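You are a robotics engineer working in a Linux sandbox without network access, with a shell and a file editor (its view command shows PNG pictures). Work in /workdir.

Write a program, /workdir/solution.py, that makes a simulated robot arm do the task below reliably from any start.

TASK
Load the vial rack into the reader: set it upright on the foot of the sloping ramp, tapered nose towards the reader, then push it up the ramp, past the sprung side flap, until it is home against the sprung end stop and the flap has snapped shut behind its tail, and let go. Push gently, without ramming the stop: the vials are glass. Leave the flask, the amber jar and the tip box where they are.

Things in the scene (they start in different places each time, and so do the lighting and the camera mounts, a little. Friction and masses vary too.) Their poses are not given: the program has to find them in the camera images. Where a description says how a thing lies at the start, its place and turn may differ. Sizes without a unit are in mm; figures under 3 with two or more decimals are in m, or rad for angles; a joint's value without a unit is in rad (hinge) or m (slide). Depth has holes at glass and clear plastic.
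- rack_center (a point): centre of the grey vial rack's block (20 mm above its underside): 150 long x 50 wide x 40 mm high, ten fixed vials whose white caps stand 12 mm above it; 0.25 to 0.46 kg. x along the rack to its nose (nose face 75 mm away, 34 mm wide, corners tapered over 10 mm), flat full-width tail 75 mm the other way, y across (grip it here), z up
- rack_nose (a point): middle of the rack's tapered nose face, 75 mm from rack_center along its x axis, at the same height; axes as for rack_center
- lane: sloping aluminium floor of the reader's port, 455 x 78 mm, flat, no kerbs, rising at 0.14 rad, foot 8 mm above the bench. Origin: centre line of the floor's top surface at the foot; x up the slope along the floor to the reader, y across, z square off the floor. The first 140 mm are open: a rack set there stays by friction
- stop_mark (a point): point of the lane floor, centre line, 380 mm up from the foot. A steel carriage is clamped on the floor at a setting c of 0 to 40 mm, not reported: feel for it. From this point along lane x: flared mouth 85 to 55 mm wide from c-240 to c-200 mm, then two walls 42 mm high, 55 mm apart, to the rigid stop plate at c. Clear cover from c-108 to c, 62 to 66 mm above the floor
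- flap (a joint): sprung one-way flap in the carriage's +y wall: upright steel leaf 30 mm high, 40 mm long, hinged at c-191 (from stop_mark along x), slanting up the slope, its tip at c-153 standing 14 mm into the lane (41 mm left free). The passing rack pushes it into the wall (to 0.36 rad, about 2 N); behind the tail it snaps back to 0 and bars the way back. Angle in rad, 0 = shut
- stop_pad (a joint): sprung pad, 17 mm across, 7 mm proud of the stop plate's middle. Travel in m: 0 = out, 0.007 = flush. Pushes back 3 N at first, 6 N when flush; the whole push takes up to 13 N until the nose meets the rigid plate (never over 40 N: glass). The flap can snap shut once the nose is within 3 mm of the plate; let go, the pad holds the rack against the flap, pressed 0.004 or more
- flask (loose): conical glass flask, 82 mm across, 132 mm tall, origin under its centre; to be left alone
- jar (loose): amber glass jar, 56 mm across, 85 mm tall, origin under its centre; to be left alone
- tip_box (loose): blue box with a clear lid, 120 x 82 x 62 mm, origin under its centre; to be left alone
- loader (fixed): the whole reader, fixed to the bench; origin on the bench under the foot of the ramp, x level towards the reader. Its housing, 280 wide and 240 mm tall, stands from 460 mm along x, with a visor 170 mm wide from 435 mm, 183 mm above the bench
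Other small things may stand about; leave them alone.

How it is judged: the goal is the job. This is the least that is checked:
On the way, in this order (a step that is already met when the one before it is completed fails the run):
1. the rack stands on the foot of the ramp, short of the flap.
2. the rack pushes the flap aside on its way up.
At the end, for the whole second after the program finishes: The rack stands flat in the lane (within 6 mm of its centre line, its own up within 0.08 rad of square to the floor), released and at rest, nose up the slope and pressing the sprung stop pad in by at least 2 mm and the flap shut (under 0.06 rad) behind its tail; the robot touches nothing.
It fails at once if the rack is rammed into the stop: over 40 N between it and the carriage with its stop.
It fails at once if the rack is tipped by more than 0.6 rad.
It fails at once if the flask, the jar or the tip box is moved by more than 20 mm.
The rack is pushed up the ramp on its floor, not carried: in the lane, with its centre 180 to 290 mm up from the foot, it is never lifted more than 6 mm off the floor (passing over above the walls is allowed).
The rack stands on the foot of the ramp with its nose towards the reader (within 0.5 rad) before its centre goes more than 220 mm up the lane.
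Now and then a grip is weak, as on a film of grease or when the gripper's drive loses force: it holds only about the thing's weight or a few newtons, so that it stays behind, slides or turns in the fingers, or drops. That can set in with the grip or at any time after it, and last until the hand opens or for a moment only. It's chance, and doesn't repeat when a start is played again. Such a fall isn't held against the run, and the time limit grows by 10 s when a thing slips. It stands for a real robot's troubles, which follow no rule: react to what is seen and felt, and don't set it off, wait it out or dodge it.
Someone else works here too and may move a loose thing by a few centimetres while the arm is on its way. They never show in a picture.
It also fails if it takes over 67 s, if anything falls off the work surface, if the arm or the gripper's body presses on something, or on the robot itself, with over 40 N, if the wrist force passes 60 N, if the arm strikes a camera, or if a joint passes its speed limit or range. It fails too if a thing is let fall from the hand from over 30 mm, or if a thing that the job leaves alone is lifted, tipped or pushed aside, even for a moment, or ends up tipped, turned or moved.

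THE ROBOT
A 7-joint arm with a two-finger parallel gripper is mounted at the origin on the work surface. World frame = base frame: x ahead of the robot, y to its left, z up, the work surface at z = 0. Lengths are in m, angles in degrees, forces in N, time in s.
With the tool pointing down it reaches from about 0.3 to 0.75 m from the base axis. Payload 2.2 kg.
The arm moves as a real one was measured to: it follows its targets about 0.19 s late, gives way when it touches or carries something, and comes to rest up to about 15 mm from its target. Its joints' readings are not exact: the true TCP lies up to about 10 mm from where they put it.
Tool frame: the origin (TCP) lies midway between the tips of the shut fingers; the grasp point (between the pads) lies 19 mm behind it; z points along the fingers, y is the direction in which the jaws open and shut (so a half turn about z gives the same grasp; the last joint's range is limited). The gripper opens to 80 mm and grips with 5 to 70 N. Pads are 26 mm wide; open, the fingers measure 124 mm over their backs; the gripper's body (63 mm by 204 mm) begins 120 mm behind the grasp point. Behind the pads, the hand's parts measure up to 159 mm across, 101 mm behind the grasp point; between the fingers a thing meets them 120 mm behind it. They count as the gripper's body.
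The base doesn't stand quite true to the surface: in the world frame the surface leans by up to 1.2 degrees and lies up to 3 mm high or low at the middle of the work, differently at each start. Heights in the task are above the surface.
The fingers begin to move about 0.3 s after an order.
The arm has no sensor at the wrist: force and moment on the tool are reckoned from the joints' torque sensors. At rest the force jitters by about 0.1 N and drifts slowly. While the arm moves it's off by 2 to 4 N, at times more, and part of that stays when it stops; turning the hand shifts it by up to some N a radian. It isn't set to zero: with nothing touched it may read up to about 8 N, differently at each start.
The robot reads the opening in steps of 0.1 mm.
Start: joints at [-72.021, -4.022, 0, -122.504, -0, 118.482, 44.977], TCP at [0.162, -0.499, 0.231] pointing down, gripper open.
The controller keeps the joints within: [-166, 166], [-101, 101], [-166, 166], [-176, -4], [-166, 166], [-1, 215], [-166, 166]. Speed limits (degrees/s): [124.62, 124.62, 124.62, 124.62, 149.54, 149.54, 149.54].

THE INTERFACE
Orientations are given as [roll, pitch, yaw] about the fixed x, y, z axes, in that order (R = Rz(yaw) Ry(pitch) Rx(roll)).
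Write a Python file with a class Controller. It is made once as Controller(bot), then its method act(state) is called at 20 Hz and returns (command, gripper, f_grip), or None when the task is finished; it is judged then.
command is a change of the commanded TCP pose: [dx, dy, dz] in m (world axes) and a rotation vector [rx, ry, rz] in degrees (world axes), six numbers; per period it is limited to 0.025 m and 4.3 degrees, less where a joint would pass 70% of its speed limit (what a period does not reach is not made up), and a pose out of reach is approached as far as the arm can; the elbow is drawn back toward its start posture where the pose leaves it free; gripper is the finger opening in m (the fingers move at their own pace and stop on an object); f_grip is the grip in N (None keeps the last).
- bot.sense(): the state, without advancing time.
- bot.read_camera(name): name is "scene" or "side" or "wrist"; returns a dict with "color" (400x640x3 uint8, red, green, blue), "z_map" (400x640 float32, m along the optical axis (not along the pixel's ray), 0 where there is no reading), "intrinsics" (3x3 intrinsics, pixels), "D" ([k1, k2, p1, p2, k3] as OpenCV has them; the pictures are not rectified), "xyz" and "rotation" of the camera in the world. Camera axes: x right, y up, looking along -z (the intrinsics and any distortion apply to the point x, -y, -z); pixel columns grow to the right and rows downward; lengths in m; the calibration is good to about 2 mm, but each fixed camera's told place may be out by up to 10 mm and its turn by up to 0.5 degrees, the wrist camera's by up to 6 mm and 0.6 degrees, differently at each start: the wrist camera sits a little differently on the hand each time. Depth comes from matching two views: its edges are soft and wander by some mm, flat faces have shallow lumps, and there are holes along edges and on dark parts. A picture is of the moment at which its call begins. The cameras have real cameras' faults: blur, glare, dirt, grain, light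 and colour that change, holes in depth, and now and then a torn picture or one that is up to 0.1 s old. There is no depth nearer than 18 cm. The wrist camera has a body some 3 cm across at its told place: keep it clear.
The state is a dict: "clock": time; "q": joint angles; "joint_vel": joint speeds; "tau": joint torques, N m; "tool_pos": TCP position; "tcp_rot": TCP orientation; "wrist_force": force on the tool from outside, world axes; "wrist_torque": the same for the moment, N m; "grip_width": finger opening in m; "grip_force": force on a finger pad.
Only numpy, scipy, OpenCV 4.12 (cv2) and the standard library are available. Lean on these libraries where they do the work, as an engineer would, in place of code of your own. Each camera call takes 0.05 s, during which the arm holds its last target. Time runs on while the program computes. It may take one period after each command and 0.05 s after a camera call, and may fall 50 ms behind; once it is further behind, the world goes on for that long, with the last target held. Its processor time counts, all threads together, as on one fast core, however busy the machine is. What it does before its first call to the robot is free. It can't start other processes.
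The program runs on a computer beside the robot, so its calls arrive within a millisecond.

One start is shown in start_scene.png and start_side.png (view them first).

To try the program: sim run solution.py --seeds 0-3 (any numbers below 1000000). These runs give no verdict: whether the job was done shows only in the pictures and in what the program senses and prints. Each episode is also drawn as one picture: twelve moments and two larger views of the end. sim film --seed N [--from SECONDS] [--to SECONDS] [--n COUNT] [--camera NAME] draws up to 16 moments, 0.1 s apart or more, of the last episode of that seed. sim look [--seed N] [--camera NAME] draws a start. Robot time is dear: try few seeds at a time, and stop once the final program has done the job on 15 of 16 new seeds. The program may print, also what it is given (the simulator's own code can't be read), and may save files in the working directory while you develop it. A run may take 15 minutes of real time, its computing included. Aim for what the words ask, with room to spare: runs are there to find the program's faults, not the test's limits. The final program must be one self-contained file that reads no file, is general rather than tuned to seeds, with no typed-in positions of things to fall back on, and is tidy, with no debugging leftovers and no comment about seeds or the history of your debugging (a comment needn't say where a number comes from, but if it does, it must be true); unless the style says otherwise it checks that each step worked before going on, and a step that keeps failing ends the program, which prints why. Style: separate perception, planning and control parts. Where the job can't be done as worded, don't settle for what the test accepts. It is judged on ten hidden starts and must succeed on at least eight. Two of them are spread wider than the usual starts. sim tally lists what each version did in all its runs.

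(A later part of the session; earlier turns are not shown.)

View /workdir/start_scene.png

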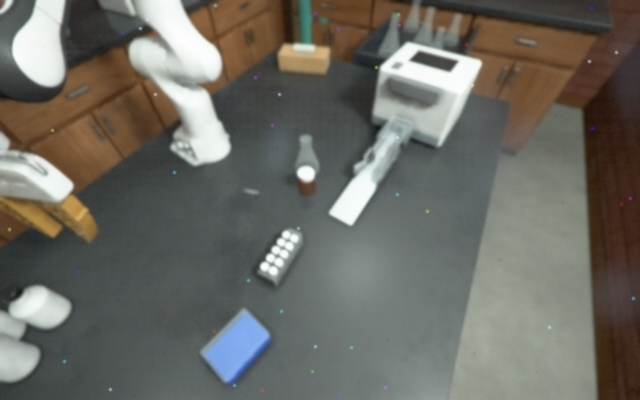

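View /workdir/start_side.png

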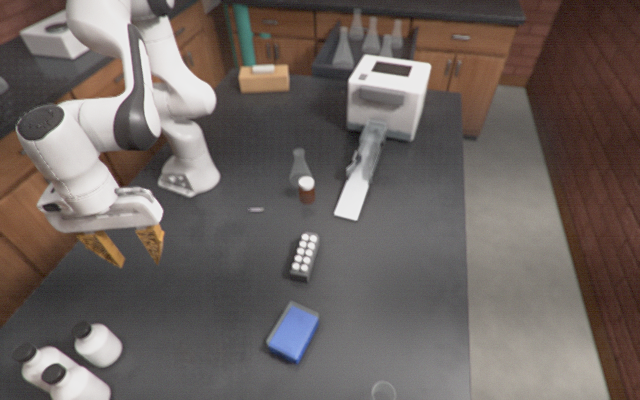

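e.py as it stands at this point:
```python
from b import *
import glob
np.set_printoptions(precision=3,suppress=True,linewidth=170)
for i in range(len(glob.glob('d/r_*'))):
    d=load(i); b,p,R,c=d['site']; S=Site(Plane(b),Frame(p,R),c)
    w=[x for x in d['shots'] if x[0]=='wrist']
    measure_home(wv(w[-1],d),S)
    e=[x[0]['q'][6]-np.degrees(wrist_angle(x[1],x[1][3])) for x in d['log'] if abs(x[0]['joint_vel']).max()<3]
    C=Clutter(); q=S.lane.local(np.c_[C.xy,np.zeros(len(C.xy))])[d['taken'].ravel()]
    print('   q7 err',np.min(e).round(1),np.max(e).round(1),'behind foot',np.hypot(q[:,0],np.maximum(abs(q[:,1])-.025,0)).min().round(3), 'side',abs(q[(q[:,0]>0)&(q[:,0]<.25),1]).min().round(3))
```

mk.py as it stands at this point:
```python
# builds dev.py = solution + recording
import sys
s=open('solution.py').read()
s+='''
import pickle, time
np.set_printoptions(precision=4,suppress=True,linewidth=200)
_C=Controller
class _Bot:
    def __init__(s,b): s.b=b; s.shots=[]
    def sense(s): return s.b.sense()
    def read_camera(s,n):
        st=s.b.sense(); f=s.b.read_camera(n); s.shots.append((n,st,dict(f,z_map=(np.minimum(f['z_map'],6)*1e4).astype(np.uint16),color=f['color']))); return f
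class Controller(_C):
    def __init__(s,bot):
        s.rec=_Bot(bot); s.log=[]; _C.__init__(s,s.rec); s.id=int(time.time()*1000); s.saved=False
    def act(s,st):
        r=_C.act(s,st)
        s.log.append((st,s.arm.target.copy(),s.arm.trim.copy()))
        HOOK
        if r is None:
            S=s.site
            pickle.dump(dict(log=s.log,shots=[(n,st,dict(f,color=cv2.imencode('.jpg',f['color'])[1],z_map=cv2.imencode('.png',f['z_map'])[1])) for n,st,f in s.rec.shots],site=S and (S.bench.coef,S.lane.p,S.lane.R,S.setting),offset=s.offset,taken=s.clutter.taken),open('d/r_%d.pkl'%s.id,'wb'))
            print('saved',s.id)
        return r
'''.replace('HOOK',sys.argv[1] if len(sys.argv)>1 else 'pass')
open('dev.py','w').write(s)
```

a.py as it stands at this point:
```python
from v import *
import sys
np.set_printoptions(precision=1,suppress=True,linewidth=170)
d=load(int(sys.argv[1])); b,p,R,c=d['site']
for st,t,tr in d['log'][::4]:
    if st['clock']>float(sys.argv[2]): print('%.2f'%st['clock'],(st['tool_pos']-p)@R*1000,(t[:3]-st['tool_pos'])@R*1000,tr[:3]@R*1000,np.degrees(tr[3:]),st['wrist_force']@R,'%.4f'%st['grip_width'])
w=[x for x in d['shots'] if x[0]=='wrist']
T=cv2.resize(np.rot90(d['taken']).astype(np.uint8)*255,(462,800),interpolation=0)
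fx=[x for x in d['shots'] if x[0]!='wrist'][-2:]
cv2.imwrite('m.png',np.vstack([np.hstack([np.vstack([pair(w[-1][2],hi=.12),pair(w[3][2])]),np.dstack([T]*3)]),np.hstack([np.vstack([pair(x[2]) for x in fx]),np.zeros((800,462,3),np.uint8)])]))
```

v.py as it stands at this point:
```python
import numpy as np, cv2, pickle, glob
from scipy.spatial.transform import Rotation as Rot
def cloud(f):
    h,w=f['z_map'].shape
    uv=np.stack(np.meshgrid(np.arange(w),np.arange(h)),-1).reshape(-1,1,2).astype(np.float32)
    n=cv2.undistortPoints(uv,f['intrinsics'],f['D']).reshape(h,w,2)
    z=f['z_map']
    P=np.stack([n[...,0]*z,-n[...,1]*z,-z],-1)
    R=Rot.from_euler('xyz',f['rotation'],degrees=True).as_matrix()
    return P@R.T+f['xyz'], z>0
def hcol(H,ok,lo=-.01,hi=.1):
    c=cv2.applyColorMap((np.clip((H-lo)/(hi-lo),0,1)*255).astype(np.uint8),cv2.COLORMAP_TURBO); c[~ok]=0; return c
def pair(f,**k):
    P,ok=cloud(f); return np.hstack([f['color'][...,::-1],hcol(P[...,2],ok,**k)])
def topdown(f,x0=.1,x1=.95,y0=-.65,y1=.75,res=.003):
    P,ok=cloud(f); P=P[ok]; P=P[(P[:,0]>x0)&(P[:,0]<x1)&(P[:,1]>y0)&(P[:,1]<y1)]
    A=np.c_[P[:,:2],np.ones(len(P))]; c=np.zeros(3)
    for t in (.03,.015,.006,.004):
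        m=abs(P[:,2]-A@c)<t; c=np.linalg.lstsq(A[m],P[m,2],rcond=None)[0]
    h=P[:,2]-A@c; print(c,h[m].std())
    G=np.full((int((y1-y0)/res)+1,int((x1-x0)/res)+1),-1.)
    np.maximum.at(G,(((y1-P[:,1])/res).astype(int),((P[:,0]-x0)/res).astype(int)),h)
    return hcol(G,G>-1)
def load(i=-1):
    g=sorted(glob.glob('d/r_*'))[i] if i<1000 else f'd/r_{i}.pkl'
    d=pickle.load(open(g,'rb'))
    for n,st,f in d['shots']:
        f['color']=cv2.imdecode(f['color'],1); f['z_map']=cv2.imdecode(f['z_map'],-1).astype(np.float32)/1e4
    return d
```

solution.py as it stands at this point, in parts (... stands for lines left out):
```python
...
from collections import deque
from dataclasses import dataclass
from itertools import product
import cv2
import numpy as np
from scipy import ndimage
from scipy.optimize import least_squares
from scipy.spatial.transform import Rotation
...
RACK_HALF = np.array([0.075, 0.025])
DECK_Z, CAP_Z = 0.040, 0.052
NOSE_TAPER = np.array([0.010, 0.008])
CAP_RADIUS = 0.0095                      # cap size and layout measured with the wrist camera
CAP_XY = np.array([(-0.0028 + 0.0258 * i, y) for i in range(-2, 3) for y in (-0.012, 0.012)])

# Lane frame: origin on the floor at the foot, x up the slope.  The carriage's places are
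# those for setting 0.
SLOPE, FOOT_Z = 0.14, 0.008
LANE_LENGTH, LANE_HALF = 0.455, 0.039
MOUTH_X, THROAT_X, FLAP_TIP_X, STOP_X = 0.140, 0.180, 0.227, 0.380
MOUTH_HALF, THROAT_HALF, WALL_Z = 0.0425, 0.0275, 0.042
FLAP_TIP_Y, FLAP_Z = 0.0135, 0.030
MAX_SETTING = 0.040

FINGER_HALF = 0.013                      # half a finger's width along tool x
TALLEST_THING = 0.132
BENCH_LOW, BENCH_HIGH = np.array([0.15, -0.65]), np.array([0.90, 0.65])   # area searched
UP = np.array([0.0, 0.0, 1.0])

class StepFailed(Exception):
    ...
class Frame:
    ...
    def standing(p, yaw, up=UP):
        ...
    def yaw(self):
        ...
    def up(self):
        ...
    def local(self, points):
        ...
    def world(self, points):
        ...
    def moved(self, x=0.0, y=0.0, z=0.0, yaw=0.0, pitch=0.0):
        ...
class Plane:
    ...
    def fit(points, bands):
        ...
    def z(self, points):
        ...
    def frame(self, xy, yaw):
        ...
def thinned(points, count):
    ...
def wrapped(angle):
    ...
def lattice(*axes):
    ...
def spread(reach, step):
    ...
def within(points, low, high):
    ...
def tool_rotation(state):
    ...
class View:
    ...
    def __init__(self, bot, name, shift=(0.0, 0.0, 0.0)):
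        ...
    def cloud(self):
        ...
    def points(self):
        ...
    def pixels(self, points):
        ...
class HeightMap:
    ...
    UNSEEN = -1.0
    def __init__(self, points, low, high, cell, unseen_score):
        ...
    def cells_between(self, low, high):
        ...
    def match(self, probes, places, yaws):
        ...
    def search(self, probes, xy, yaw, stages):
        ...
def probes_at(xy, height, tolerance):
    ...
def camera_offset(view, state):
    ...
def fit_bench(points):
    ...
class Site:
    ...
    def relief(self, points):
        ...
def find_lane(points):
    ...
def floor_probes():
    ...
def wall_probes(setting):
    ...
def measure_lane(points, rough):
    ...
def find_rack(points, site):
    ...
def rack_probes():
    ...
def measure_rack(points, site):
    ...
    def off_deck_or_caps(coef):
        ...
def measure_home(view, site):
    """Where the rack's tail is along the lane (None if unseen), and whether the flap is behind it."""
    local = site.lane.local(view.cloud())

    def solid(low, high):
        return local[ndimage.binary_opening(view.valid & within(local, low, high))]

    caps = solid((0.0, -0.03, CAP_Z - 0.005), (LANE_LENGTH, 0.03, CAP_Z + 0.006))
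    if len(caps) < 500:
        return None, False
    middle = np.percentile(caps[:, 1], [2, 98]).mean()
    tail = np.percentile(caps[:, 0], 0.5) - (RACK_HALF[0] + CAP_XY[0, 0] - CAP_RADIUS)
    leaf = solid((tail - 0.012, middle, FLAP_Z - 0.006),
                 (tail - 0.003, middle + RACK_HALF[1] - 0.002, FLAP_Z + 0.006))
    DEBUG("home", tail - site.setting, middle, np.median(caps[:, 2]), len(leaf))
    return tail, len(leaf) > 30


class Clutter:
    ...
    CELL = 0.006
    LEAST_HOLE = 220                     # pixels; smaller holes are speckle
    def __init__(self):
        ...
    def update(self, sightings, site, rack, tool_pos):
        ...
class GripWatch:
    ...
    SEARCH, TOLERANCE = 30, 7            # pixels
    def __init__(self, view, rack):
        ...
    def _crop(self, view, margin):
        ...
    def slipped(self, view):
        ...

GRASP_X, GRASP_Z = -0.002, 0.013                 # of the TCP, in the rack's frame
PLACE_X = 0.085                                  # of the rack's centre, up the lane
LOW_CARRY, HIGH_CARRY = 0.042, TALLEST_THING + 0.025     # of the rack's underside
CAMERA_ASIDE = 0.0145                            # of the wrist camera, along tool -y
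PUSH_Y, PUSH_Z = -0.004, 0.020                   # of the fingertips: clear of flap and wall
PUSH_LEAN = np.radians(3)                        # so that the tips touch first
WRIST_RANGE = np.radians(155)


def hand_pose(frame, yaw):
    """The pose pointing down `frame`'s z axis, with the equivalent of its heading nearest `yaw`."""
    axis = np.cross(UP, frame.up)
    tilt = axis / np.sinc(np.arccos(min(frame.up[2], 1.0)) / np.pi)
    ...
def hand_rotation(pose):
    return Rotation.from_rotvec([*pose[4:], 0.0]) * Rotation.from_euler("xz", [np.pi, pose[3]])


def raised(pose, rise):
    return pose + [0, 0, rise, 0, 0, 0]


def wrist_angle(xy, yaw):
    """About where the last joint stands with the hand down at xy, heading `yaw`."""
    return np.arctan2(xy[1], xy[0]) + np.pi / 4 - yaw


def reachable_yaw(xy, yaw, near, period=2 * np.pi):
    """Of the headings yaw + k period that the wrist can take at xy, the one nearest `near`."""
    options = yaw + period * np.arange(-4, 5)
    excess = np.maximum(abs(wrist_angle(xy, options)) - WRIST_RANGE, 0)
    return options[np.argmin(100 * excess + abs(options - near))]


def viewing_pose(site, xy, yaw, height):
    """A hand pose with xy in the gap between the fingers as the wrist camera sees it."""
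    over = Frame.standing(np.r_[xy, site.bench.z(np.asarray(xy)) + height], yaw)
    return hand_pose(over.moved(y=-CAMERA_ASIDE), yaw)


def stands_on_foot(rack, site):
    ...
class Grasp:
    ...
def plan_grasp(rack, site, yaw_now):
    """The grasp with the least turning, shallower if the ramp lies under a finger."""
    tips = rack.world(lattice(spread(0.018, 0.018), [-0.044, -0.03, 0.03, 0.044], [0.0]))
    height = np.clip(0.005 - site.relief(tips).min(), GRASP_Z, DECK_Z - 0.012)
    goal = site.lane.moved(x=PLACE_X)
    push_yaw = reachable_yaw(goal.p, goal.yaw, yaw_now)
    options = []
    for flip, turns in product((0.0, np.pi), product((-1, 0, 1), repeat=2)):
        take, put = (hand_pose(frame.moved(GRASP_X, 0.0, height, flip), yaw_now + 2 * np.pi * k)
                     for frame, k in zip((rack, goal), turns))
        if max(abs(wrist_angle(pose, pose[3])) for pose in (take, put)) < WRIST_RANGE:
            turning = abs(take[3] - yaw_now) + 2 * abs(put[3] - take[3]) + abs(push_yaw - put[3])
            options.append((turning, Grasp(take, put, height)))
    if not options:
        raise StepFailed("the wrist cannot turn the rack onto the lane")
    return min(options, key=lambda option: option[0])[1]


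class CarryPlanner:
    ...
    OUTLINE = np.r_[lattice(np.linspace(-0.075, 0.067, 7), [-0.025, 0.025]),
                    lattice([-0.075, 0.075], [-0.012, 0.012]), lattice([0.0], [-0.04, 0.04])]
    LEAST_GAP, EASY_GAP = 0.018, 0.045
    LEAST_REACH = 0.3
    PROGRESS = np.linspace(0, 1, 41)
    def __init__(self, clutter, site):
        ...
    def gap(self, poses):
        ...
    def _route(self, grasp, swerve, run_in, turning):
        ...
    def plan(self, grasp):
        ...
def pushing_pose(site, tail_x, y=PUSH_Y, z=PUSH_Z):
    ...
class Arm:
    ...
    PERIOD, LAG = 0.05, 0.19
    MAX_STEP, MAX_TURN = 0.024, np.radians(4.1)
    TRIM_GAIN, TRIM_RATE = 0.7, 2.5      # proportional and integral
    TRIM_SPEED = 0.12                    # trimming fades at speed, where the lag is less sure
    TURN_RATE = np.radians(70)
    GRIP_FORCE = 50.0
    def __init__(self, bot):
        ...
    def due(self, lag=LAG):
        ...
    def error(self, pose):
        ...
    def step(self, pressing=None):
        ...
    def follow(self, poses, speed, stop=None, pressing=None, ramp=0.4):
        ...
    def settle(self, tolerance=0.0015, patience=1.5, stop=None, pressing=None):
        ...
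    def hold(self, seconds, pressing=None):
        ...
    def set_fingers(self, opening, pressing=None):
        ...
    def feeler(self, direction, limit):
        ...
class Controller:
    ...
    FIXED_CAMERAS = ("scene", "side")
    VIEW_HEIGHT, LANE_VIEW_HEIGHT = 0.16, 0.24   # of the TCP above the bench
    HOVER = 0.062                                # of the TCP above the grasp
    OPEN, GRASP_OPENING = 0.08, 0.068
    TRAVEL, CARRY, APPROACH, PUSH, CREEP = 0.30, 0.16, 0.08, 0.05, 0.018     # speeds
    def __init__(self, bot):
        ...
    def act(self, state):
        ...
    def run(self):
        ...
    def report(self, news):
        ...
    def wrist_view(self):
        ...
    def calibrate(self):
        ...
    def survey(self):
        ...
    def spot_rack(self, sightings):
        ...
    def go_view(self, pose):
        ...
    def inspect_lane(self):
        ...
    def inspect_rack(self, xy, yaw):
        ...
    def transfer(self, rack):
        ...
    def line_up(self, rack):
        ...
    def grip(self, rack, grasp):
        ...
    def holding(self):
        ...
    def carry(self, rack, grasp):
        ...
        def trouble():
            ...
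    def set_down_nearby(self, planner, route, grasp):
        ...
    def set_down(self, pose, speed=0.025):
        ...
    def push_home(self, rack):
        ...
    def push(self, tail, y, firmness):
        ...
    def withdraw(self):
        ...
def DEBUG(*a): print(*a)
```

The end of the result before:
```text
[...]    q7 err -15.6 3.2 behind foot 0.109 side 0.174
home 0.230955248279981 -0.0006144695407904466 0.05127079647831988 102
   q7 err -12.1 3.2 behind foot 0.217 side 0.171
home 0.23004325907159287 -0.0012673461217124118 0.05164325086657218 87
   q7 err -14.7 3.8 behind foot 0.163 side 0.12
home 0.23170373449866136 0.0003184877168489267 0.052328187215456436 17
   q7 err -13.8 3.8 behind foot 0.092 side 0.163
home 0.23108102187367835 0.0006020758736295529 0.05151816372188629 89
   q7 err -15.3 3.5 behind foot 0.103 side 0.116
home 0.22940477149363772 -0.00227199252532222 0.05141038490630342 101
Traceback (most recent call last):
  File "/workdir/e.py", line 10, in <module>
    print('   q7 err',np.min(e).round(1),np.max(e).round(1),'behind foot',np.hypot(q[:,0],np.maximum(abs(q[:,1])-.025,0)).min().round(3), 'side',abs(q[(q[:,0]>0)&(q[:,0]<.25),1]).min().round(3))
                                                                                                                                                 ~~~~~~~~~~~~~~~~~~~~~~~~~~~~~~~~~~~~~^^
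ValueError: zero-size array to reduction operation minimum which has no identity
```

```bash
cd /workdir; python3 - <<'E'
s=open('solution.py').read()
def rep(a,b):
    global s
    assert s.count(a)==1,(a,s.count(a)); s=s.replace(a,b)
rep("FLAP_TIP_Y, FLAP_Z = 0.0135, 0.030\n","FLAP_Z = 0.036                           # top of the leaf, measured with the wrist camera\n")
rep('''(tail - 0.012, middle, FLAP_Z - 0.006),
                 (tail - 0.003, middle + RACK_HALF[1] - 0.002, FLAP_Z + 0.006))''','''(tail - 0.013, middle, FLAP_Z - 0.010),
                 (tail - 0.004, middle + RACK_HALF[1] - 0.003, FLAP_Z + 0.004))''')
rep("len(leaf) > 30","len(leaf) > 40")
rep("WRIST_RANGE = np.radians(155)","WRIST_MIDDLE, WRIST_RANGE = np.radians([39, 152])   # of hand heading less the arm's bearing")
a=s.index("def wrist_angle"); b=s.index("def viewing_pose")
s=s[:a]+'''def overturn(xy, yaw):
    """How far heading `yaw` at xy takes the last joint beyond its safe range."""
    return np.maximum(abs(yaw - np.arctan2(xy[1], xy[0]) - WRIST_MIDDLE) - WRIST_RANGE, 0)


def reachable_yaw(xy, yaw, near, period=2 * np.pi):
    """Of the headings yaw + k period that the wrist can take at xy, the one nearest `near`."""
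    options = yaw + period * np.arange(-4, 5)
    return options[np.argmin(100 * overturn(xy, options) + abs(options - near))]


'''+s[b:]
a=s.index("        if max(abs(wrist_angle"); b=s.index("    return min(options")
s=s[:a]+'''        turning = abs(take[3] - yaw_now) + 2 * abs(put[3] - take[3]) + abs(push_yaw - put[3])
        strain = overturn(take, take[3]) + overturn(put, put[3])
        options.append((turning + 100 * strain, Grasp(take, put, height)))
'''+s[b:]
open('solution.py','w').write(s)
E
sed -i '/e=\[x/,$d' e.py; python3 e.py
# fault injection for development only
cat > hooks.py <<'E'
import sys
s=open('dev.py').read()
mode,delay=sys.argv[1],sys.argv[2]
s+='''
_D=Controller
MODE,DELAY=%r,%s
if MODE=='flip':
    _mr=measure_rack; _n=[0]
    def measure_rack(p,site):
        r=_mr(p,site)
        if r is not None and _n[0]==0: r=r.moved(yaw=np.pi)
        return r
class Controller(_D):
    t0=None
    def act(s,st):
        r=_D.act(s,st)
        if s.t0 is None and st['grip_force']>30 and st['grip_width']>.04:
            s.t0=st['clock']
        if MODE=='flip' and s.t0 and st['grip_width']>.06: _n[0]=1
        if r is not None and s.t0 is not None:
            t=st['clock']-s.t0-DELAY
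            if MODE=='drop' and 0<t<.45: r=(r[0],.056,r[2]); print('inject',st['clock'])
        return r
'''%(mode,delay)
open('dev2.py','w').write(s)
E
python3 mk.py; python3 hooks.py flip 0; sim run dev2.py --seeds 12; python3 hooks.py drop 2.2; sim run dev2.py --seeds 13-14
```

```text
home 0.23059860825065145 -0.0005185692226613286 0.05188140399281796 121
home 0.230955248279981 -0.0006144695407904466 0.05127079647831988 123
home 0.23004325907159287 -0.0012673461217124118 0.05164325086657218 122
home 0.23170373449866136 0.0003184877168489267 0.052328187215456436 193
home 0.23108102187367835 0.0006020758736295529 0.05151816372188629 166
home 0.22940477149363772 -0.00227199252532222 0.05141038490630342 147
home 0.22938141220849606 -0.0004337331122867723 0.05173222631482681 130
seed 12: ran (57.01 s, 0.61 s of it while the program computed)
  peaks (forces smoothed over 0.04 s; joint_speed as a share of its limit): {'wrist_N': 13.11, 'joint_speed': 0.49}
  printed:
    offset [ 0.0011 -0.0015 -0.0059]
    lane fit 0.7577037811279297 0.8488205671310425
      4.3 s  lane measured, carriage set at 19 mm
    rack fit 0.8228590488433838 0.7940002679824829
    rack 6.4167 [ 0.4608 -0.2895  0.0053] -71.6015185223669 in lane [-0.1184  0.1581  0.004 ] -155.57130778498092
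    rack fit 0.788927435874939 0.7807770371437073
    hover 11.7083 [ 0.0033  0.0007 -0.0001  0.0003  0.0099 -0.0121]
    at grasp 13.2083 [ 0.0016  0.0002  0.0008  0.0021 -0.0033 -0.0016]
    carry [0.048 0.043 0.045 0.057 0.075 0.091 0.109 0.071 0.052 0.042 0.03 ] 0.030272392850814248 0.26479311171556497
    watch 0.78 [0 1]
    watch 0.79 [-1  1]
    carried 20.5167 True [-0.0002  0.0008  0.0016 -0.0019 -0.0021  0.0001] 0.047874 49.99950751662254 [ 5.091  -0.5294 -2.907 ]
    down 21.7167 [ 0.0012  0.0008  0.0012  0.0005 -0.0003  0.0006] False [ 4.601   3.9867 -3.574 ]
    rack fit 0.7987816333770752 0.7630808353424072
    rack 24.3167 [ 0.6373 -0.1099  0.0245] -95.82432767423433 in lane [ 0.0797  0.0015 -0.0014] -179.79411693684833
    rack fit 0.7818554639816284 0.7497196197509766
    hover 29.2667 [ 0.0007 -0.     -0.0005 -0.0073  0.0026 -0.0058]
    at grasp 30.7167 [ 0.0001  0.0001  0.0006 -0.0017 -0.0005 -0.0063]
    carry [0.026 0.045 0.077 0.065 0.064 0.066 0.064 0.059 0.051 0.041 0.03 ] 0.02567495677438343 0.12281960427801462
    carried 37.7917 True [ 0.0018  0.0006  0.0016 -0.0011 -0.0019  0.0012] 0.047874 49.99664828181267 [ 4.6546 -2.0034 -2.5372]
    down 38.9917 [ 0.0003  0.0002  0.0026 -0.0007  0.0014  0.0004] False [ 3.8229  2.8193 -1.404 ]
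    rack fit 0.7948764562606812 0.7768892645835876
    rack 41.5917 [ 0.6385 -0.11    0.0244] 83.77100455970525 in lane [ 0.0797  0.0003 -0.0015] -0.1987847029087561
     41.6 s  the rack stands on the foot of the ramp
    creep 49.7417
    pushed 52.9417 False [ 0.0066 -0.0023  0.02  ] 0.03377998967011987
    home 0.2291164084644761 -0.0014607967735303963 0.052297806625993655 140
     55.4 s  the rack is home and the flap is shut
    saved 1799221480827
seed 12 drawn, picture: /workdir/pics/film_13_12.png
1 run
seed 13: ran (42.14 s, 0.64 s of it while the program computed)
  peaks (forces smoothed over 0.04 s; joint_speed as a share of its limit): {'wrist_N': 13.96, 'joint_speed': 0.49}; upsets: ['rack was moved 32 mm at 1.7 s']
  printed:
    offset [-0.0001  0.0023 -0.0053]
    lane fit 0.7971657514572144 0.8550658226013184
      4.4 s  lane measured, carriage set at 3 mm
    rack fit 0.8012900352478027 0.7641491889953613
    rack 6.6333 [ 0.4454 -0.2866  0.0015] 121.60047262034567 in lane [-0.1814  0.0802  0.0157] 36.2192225186386
    rack fit 0.7813807129859924 0.7493532299995422
    hover 9.2333 [-0.0001  0.0017 -0.0003 -0.007   0.0012  0.0002]
    at grasp 10.7833 [ 0.0013 -0.0008  0.0008  0.0002  0.0012 -0.0016]
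    carry [0.1   0.118 0.125 0.112 0.103 0.091 0.083 0.073 0.069 0.065 0.018] 0.018378036585773336 0.3052911071791516
    inject 13.575
    inject 13.625
    inject 13.675
    inject 13.775
    inject 13.825
    inject 13.875
    inject 13.925
    carried 14.025 False [ 0.002   0.0022 -0.0025 -0.0151  0.0105  0.0062] 0.055146 0.0 [-1.4862 -3.0864 -1.4502]
     14.0 s  the rack slipped in the fingers
    rack fit 0.799554705619812 0.7681915163993835
    rack 16.475 [ 0.5334 -0.0992  0.0111] 82.03273397150559 in lane [ 0.012   0.0077 -0.0008] -3.3485161302014688
    rack fit 0.7760328054428101 0.7515608668327332
    hover 18.025 [-0.001   0.0017 -0.0005 -0.0064  0.0031 -0.0011]
    at grasp 19.425 [-0.0002 -0.0005  0.0015  0.0003 -0.0009  0.0003]
    carry [0.071 0.072 0.073 0.073 0.073 0.074 0.074 0.072 0.059 0.04  0.018] 0.018378036585773336 0.12835020077785142
    carried 23.7 True [-0.0009 -0.0009  0.0008 -0.0016 -0.0008 -0.0081] 0.047874 49.92346554994583 [-0.2119  0.3018 -3.6485]
    down 24.85 [-0.0009  0.0013  0.0029 -0.0005 -0.0002 -0.0024] False [ 4.8107  2.7752 -0.8679]
    rack fit 0.8038648366928101 0.7751175761222839
    rack 27.45 [ 0.5493 -0.0309  0.0206] 86.0297703864955 in lane [ 0.082  -0.0027 -0.0007] 0.648520284788429
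     27.4 s  the rack stands on the foot of the ramp
    creep 35.25
    pushed 38.25 False [ 0.0062 -0.0035  0.0208] 0.030179990432472617
    home 0.22885697696560592 -0.00043051184096591817 0.051668939729017704 116
     40.6 s  the rack is home and the flap is shut
    saved 1799221587425
seed 14: ran (42.74 s, 0.89 s of it while the program computed)
  peaks (forces smoothed over 0.04 s; joint_speed as a share of its limit): {'wrist_N': 13.49, 'joint_speed': 0.34}
  printed:
    offset [-0.0025  0.0001 -0.004 ]
    lane fit 0.7922672033309937 0.8824672698974609
      4.7 s  lane measured, carriage set at 24 mm
    rack fit 0.8295367360115051 0.7838088274002075
    rack 6.9 [ 0.4518 -0.229   0.0028] 106.7994549048598 in lane [-0.0687  0.2079 -0.001 ] 10.74125754798923
    rack fit 0.7787425518035889 0.7437783479690552
    hover 8.7 [ 0.0015  0.0026 -0.0005  0.0141  0.0033 -0.0031]
    at grasp 10.15 [ 0.001  -0.0002  0.0014  0.002  -0.0018  0.0043]
    carry [0.089 0.09  0.094 0.103 0.108 0.094 0.088 0.072 0.054 0.046 0.033] 0.03332448169628575 0.26399224899535034
    inject 12.9167
    inject 12.9667
    inject 13.0167
    inject 13.1167
    inject 13.1667
    inject 13.2167
    inject 13.2667
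    carried 13.3667 False [ 0.0048  0.0007 -0.0039 -0.0157  0.0134 -0.0088] 0.055146 0.0 [ 0.068   0.2279 -1.4975]
     13.4 s  the rack slipped in the fingers
    rack fit 0.805081307888031 0.7661255598068237
    rack 15.7667 [ 0.6284 -0.1049  0.0173] 94.10080681218993 in lane [ 0.037   0.0192 -0.002 ] -1.9573905446806281
    rack fit 0.764870285987854 0.7355489730834961
    hover 17.4667 [-0.001   0.0021 -0.0011  0.0078  0.0005  0.0017]
    at grasp 18.925 [ 0.0004 -0.0008  0.0009 -0.0028  0.0002  0.0021]
    carry [0.065 0.065 0.066 0.066 0.066 0.065 0.063 0.06  0.054 0.045 0.033] 0.03332448169628575 0.06052975966547422
    watch 0.89 [-3 -2]
    watch 0.87 [-3 -2]
    watch 0.87 [-3 -2]
    watch 0.85 [-3 -2]
    watch 0.79 [-3 -2]
    watch 0.83 [-3 -2]
    watch 0.83 [-3 -2]
    watch 0.83 [-3 -2]
    watch 0.87 [-3 -2]
    watch 0.89 [-3 -3]
    watch 0.86 [-3 -4]
    watch 0.84 [-3 -4]
    watch 0.84 [-3 -4]
    carried 23.4167 True [-0.0006 -0.0013 -0.0018 -0.001  -0.0025 -0.0075] 0.046662 49.99669924378395 [ 0.3264  0.8841 -0.7668]
    down 24.1667 [-0.0016  0.0009 -0.0075  0.0004  0.001  -0.0051] True [1.6529 2.4479 5.4931]
    rack fit 0.8125067949295044 0.7799636721611023
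    rack 26.7667 [ 0.6446 -0.0606  0.0229] 96.11334541053228 in lane [ 0.0796 -0.0016 -0.0016] 0.05514805366171719
     26.8 s  the rack stands on the foot of the ramp
    creep 35.3667
    pushed 38.6667 False [ 0.0093 -0.0036  0.0203] 0.035579989288943334
    home 0.23028406222090317 -0.002227511726599263 0.051773898137044055 137
     41.1 s  the rack is home and the flap is shut
    saved 1799221587347
seed 13 drawn, picture: /workdir/pics/film_15_13.png
seed 14 drawn, picture: /workdir/pics/film_15_14.png
2 run
```

```bash
cd /workdir; sim film --seed 14 --from 17.5 --to 25 --n 12 --camera side; python3 a.py 1799221587347 18.5 | head -30; python3 -c "
from v import *
d=load(1799221587347); w=[x for x in d['shots'] if x[0]=='wrist' and 17<x[1]['clock']<24]
cv2.imwrite('m.png',np.vstack([pair(w[i][2]) for i in (0,1,3,-1)]))"
```

View /workdir/m.png

```text
picture: /workdir/pics/part_0_14.png
18.62 [36.8 21.4 17.3] [ 0.1 -1.5 -6.4] [ 2.6 -2.4 -2.5] [ 0.1 -0.8  0.2] [ 1.6 -3.6 -1.7] 0.0680
18.82 [37.4 20.6  9.3] [-0.4 -0.7  0.5] [ 2.5 -2.9 -1.8] [ 0.  -0.8  0.2] [ 1.6 -3.  -1.1] 0.0680
19.02 [37.7 20.1  8.8] [-0.7 -0.1  0.9] [ 2.2 -3.  -1.3] [-0.1 -0.8  0.3] [ 1.4 -3.  -0.5] 0.0680
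19.23 [37.7 20.1  8.8] [-0.7 -0.1  0.9] [ 1.8 -3.  -0.8] [-0.1 -0.8  0.3] [ 1.5 -3.  -0.8] 0.0680
19.43 [37.7 20.1  8.8] [-0.7 -0.1  0.9] [ 1.5 -3.  -0.3] [-0.2 -0.7  0.4] [ 1.5 -3.  -0.6] 0.0523
19.92 [37.7 19.9  8.8] [ 0.3 -0.1  9.7] [ 1.2 -3.   0.3] [-0.3 -0.7  0.5] [ 1.3 -2.8 -0.3] 0.0489
20.17 [37.5 18.5 12. ] [ 2.5  0.9 24.4] [ 1.2 -2.8  2.9] [-0.7 -0.7  0.4] [ 1.  -2.2 -2.7] 0.0488
20.42 [40.9 10.3 31.8] [-0.1  8.2 10. ] [ 1.3 -0.1  7.3] [-1.1 -0.5  0. ] [ 1.3 -2.3 -3.8] 0.0467
20.67 [45.2 14.5 43. ] [ 8.4 -5.6 -3.1] [-0.4  3.3  8. ] [-1.2 -0.2 -0.1] [ 2.3 -2.6 -3.4] 0.0467
20.92 [51.6 14.8 40.5] [ 25.9 -14.6  -3.9] [1.1 1.5 7.5] [-1.1 -0.1 -0.1] [ 1.  -2.3 -3.6] 0.0467
21.17 [84.2  3.1 36.7] [ 1.3 -3.6 -1.3] [ 2.1 -1.2  7.1] [-1.1  0.  -0.1] [ 2.2 -2.9 -3.7] 0.0467
21.42 [91.9 -0.1 34.6] [-6.4 -0.3  0.9] [-1.5 -1.5  7.2] [-1.1  0.1 -0.3] [ 2.4 -3.2 -4. ] 0.0467
21.67 [83.   1.5 35.4] [ 2.5 -1.9  0. ] [-1.6 -2.2  7.5] [-1.1  0.2 -0.2] [ 1.6 -3.  -4. ] 0.0467
21.92 [85.1  0.6 35.7] [-0.6 -0.9 -6.1] [-0.9 -2.9  7.2] [-1.   0.2  0.1] [ 1.9 -3.3 -3.7] 0.0467
22.17 [84.1  2.8 30. ] [-0.9 -2.9 -8. ] [-0.9 -3.8  6.1] [-0.2  0.1  0.2] [ 2.2 -2.7 -3.8] 0.0467
22.42 [78.   4.2 21.4] [ 5.  -4.2 -0.4] [ 0.6 -5.9  5.6] [ 0.4 -0.2  0.3] [ 1.8 -2.2 -1.2] 0.0467
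22.67 [79.5  0.3 23.1] [ 3.5 -0.3 -2.1] [ 3.4 -6.8  4.9] [ 0.5 -0.3  0.4] [ 1.1 -3.  -2.1] 0.0467
22.92 [84.4 -0.7 22.7] [-1.4  0.7 -1.7] [ 3.2 -6.5  4. ] [ 0.5 -0.4  0.2] [ 2.  -3.3 -0.9] 0.0467
23.17 [84.4 -0.7 22.6] [-1.4  0.7 -1.6] [ 2.4 -6.2  3.2] [ 0.5 -0.5  0. ] [ 2.3 -3.3 -0.7] 0.0467
23.42 [84.4 -0.7 22.7] [-1.4  0.7 -1.9] [ 1.7 -5.8  2.6] [ 0.5 -0.6 -0.2] [ 2.4 -3.3 -0.5] 0.0467
23.62 [83.8 -0.8 22.7] [-1.   0.8 -5.5] [ 1.3 -5.5  2.6] [ 0.4 -0.6 -0.4] [ 2.4 -3.3 -0.7] 0.0467
23.82 [83.2 -1.1 21.8] [-0.7  1.1 -9.6] [ 1.3 -5.   2.6] [ 0.4 -0.7 -0.6] [ 2.6 -2.8  0.4] 0.0467
24.02 [82.9 -1.6 20.7] [ -0.5   1.7 -12.8] [ 1.5 -4.4  2.6] [ 0.4 -0.7 -0.7] [ 2.7 -2.1  3.9] 0.0467
24.22 [82.8 -1.6 20.6] [ -0.4   1.7 -12. ] [ 1.9 -3.6  2.6] [ 0.4 -0.6 -0.9] [ 2.8 -1.9  5.9] 0.0467
24.42 [82.7 -1.8 20.6] [ -0.3   1.9 -12.1] [ 2.5 -2.8  2.5] [ 0.5 -0.6 -1. ] [ 2.5 -2.   5.6] 0.0467
24.62 [83.1 -0.8 18. ] [-0.7  0.9 -9.5] [ 2.9 -2.1  2.5] [ 0.5 -0.5 -1. ] [ 1.8 -2.9  0. ] 0.0575
24.82 [83.   1.5 12.1] [-0.6 -1.4 -3.6] [ 2.8 -2.6  2.5] [ 0.4 -0.6 -1. ] [ 2.2 -3.  -0.7] 0.0678
25.02 [82.6  0.4 11.7] [ 2.2 -0.7 18. ] [ 2.7 -3.   1. ] [ 0.3 -0.7 -1. ] [ 2.6 -3.1 -0.4] 0.0680
25.22 [82.4 -2.3 17. ] [ 8.2  1.  64.4] [ 2.8 -2.9  1.7] [ 0.3 -0.6 -1. ] [ 1.8 -2.2 -2.5] 0.0680
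25.42 [87.3 -8.6 59.4] [ 6.8  6.7 52.8] [ 3.2 -2.4  4.1] [ 0.3 -0.6 -1. ] [ 1.3 -2.5 -2.7] 0.0680
Exception ignored on flushing sys.stdout:
BrokenPipeError: [Errno 32] Broken pipe
```

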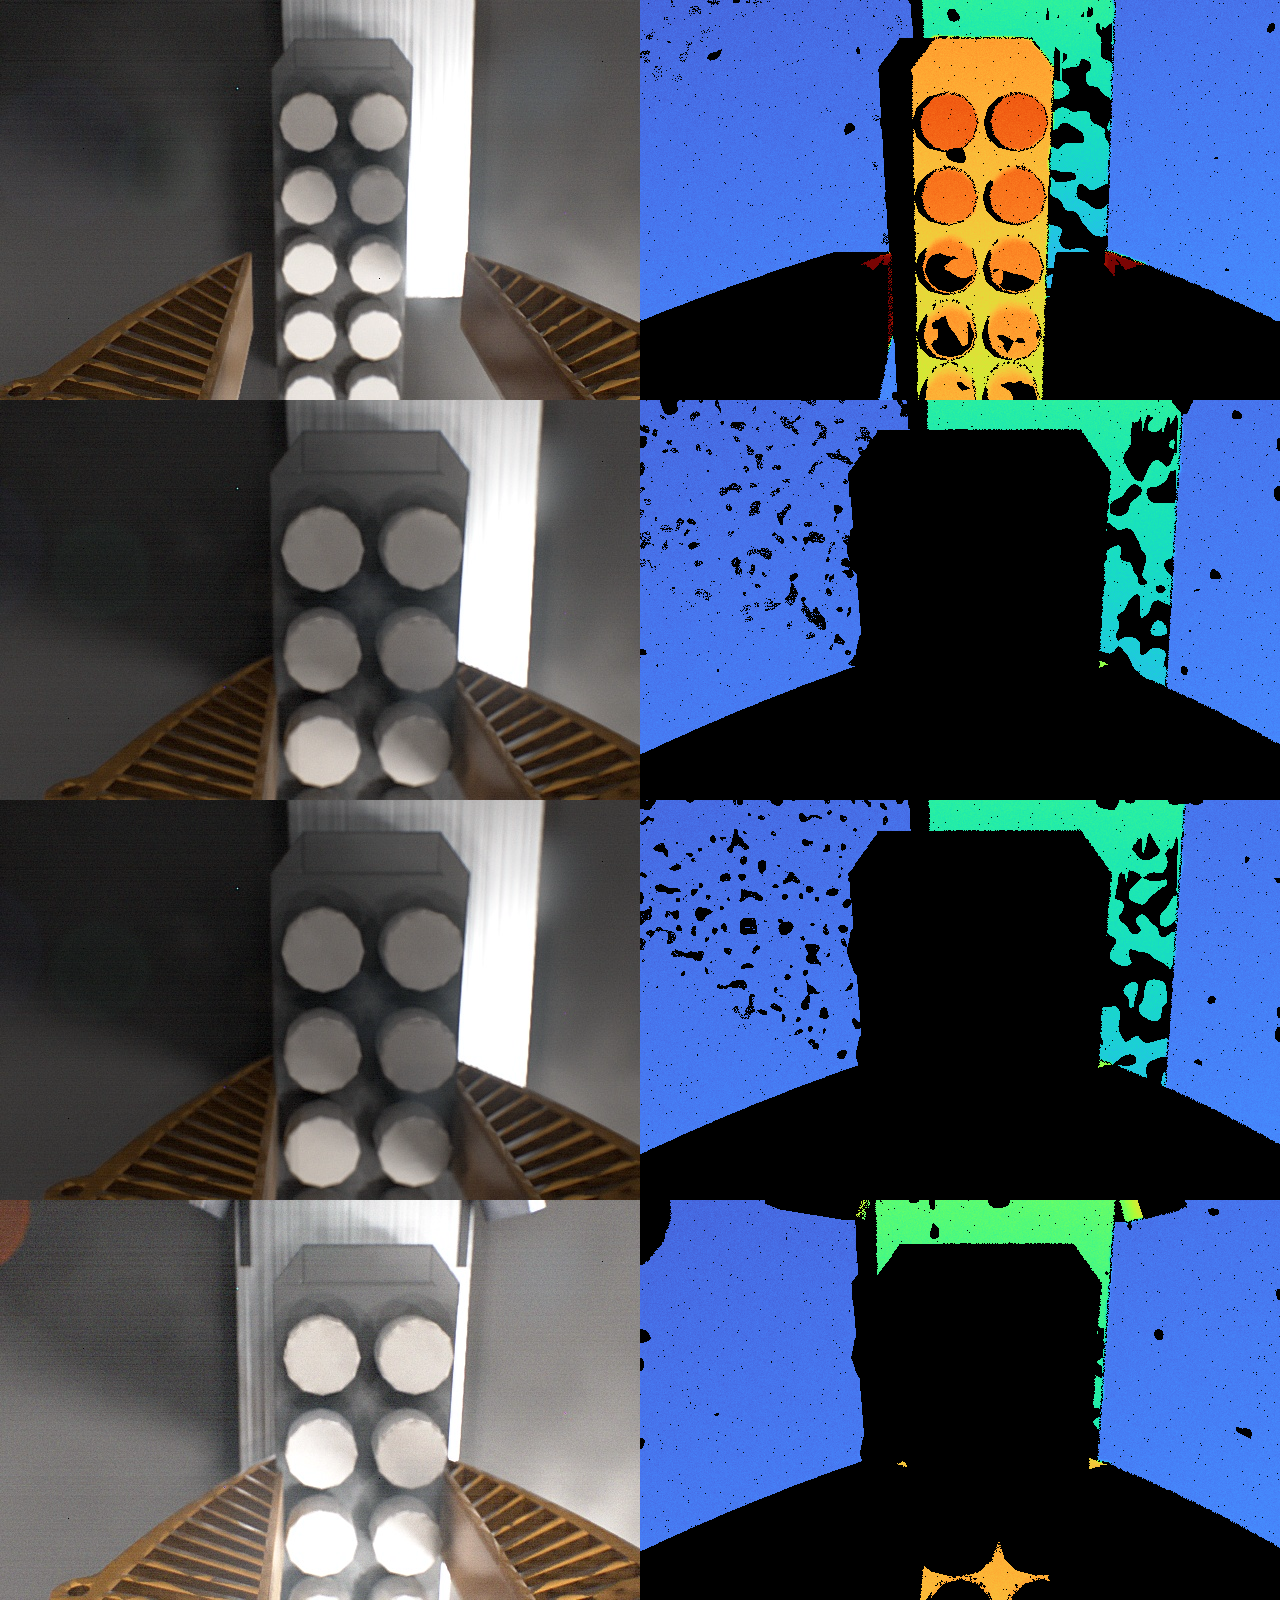

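```bash
cd /workdir; python3 -c "
from v import *
d=load(1799221587347)
for t0,t1 in((10.4,11.6),(19.2,20.8)):
  for st,t,tr in d['log']:
    if t0<st['clock']<t1: print('%.2f %.4f %.1f z %.4f'%(st['clock'],st['grip_width'],st['grip_force'],st['tool_pos'][2]),st['wrist_force'].round(1))
"; sim tally
```

View /workdir/pics/part_0_14.png

```text
10.45 0.0680 0.0 z 0.0140 [ 1.5  2.7 -0.3]
10.50 0.0659 0.0 z 0.0140 [ 1.6  2.6 -0.4]
10.55 0.0618 0.0 z 0.0140 [ 1.6  2.6 -0.2]
10.60 0.0572 0.0 z 0.0140 [ 1.6  2.5 -0.3]
10.65 0.0523 0.1 z 0.0140 [ 2.5  2.4 -0.4]
10.70 0.0479 50.3 z 0.0141 [ 1.4  2.6 -0.4]
10.75 0.0479 50.0 z 0.0141 [ 1.3  2.7 -0.9]
11.02 0.0479 50.0 z 0.0141 [ 1.3  2.8 -1. ]
11.12 0.0479 50.0 z 0.0140 [ 1.2  2.6 -0.9]
11.17 0.0479 50.0 z 0.0141 [ 0.9  2.8 -1.3]
11.22 0.0479 50.0 z 0.0141 [ 1.4  2.8 -3.7]
11.27 0.0479 50.0 z 0.0144 [ 1.3  2.9 -4. ]
11.37 0.0479 50.0 z 0.0167 [ 1.6  2.8 -4.8]
11.42 0.0479 50.0 z 0.0193 [ 2.1  2.8 -5.4]
11.47 0.0479 50.0 z 0.0232 [ 2.   2.8 -5.6]
11.52 0.0479 50.0 z 0.0287 [ 1.8  2.6 -4.7]
19.23 0.0680 0.0 z 0.0281 [ 2.8  1.9 -0.5]
19.27 0.0659 0.0 z 0.0281 [ 2.8  1.9 -0.4]
19.32 0.0618 0.0 z 0.0281 [ 2.9  1.9 -0.5]
19.38 0.0572 0.0 z 0.0281 [ 2.8  1.9 -0.4]
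19.43 0.0523 0.0 z 0.0281 [ 2.8  1.9 -0.4]
19.48 0.0479 50.2 z 0.0281 [2.8 1.9 1.6]
19.52 0.0479 50.0 z 0.0281 [2.6 1.8 0.4]
19.82 0.0489 18.6 z 0.0281 [ 2.7  1.5 -0.1]
19.92 0.0489 18.6 z 0.0281 [ 2.6  1.6 -0.2]
19.97 0.0489 18.6 z 0.0281 [ 2.5  1.3 -0.1]
20.02 0.0489 18.6 z 0.0282 [ 2.7  1.3 -2.1]
20.07 0.0489 18.6 z 0.0286 [ 2.6  1.7 -2.5]
20.17 0.0488 18.6 z 0.0313 [ 2.1  1.5 -2.6]
20.22 0.0487 18.6 z 0.0339 [ 2.3  1.8 -3. ]
20.27 0.0485 18.6 z 0.0375 [ 1.7  2.1 -3. ]
20.32 0.0467 50.0 z 0.0420 [ 1.7  1.6 -4.4]
20.42 0.0467 50.0 z 0.0515 [ 2.1  2.  -3.6]
20.47 0.0467 50.0 z 0.0556 [ 2.4  2.4 -3.3]
20.52 0.0467 50.0 z 0.0590 [ 2.4  2.7 -3.3]
20.57 0.0467 50.0 z 0.0613 [ 2.5  3.2 -2.9]
20.67 0.0467 50.0 z 0.0630 [ 2.4  3.  -3.1]
20.72 0.0467 50.0 z 0.0627 [ 2.7  2.6 -3.6]
20.77 0.0467 50.0 z 0.0622 [ 2.   2.6 -4. ]
version 1, probe0.py: 2 runs, on seeds 0-1; peak wrist force 0 N, highest fall 0 mm, largest shift of a thing to be left alone 0 mm
version 2, probe1.py: 2 runs, on seeds 4-5; peak wrist force 1 N, highest fall 0 mm, largest shift of a thing to be left alone 0 mm
version 3, dev.py: 1 runs, on seeds 0; peak wrist force 11 N, highest fall 1 mm, largest shift of a thing to be left alone 0 mm
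version 4, dev.py: 1 runs, on seeds 2; peak wrist force 11 N, highest fall 0 mm, largest shift of a thing to be left alone 0 mm
version 5, dev.py: 6 runs, on seeds 6-11; peak wrist force 18 N, highest fall 1 mm, largest shift of a thing to be left alone 0 mm
version 6, dev2.py: 1 runs, on seeds 12; peak wrist force 13 N, highest fall 0 mm, largest shift of a thing to be left alone 0 mm
version 7, dev2.py: 2 runs, on seeds 13-14; peak wrist force 14 N, highest fall 17 mm, largest shift of a thing to be left alone 0 mm
The program as it stands hasn't run.
```

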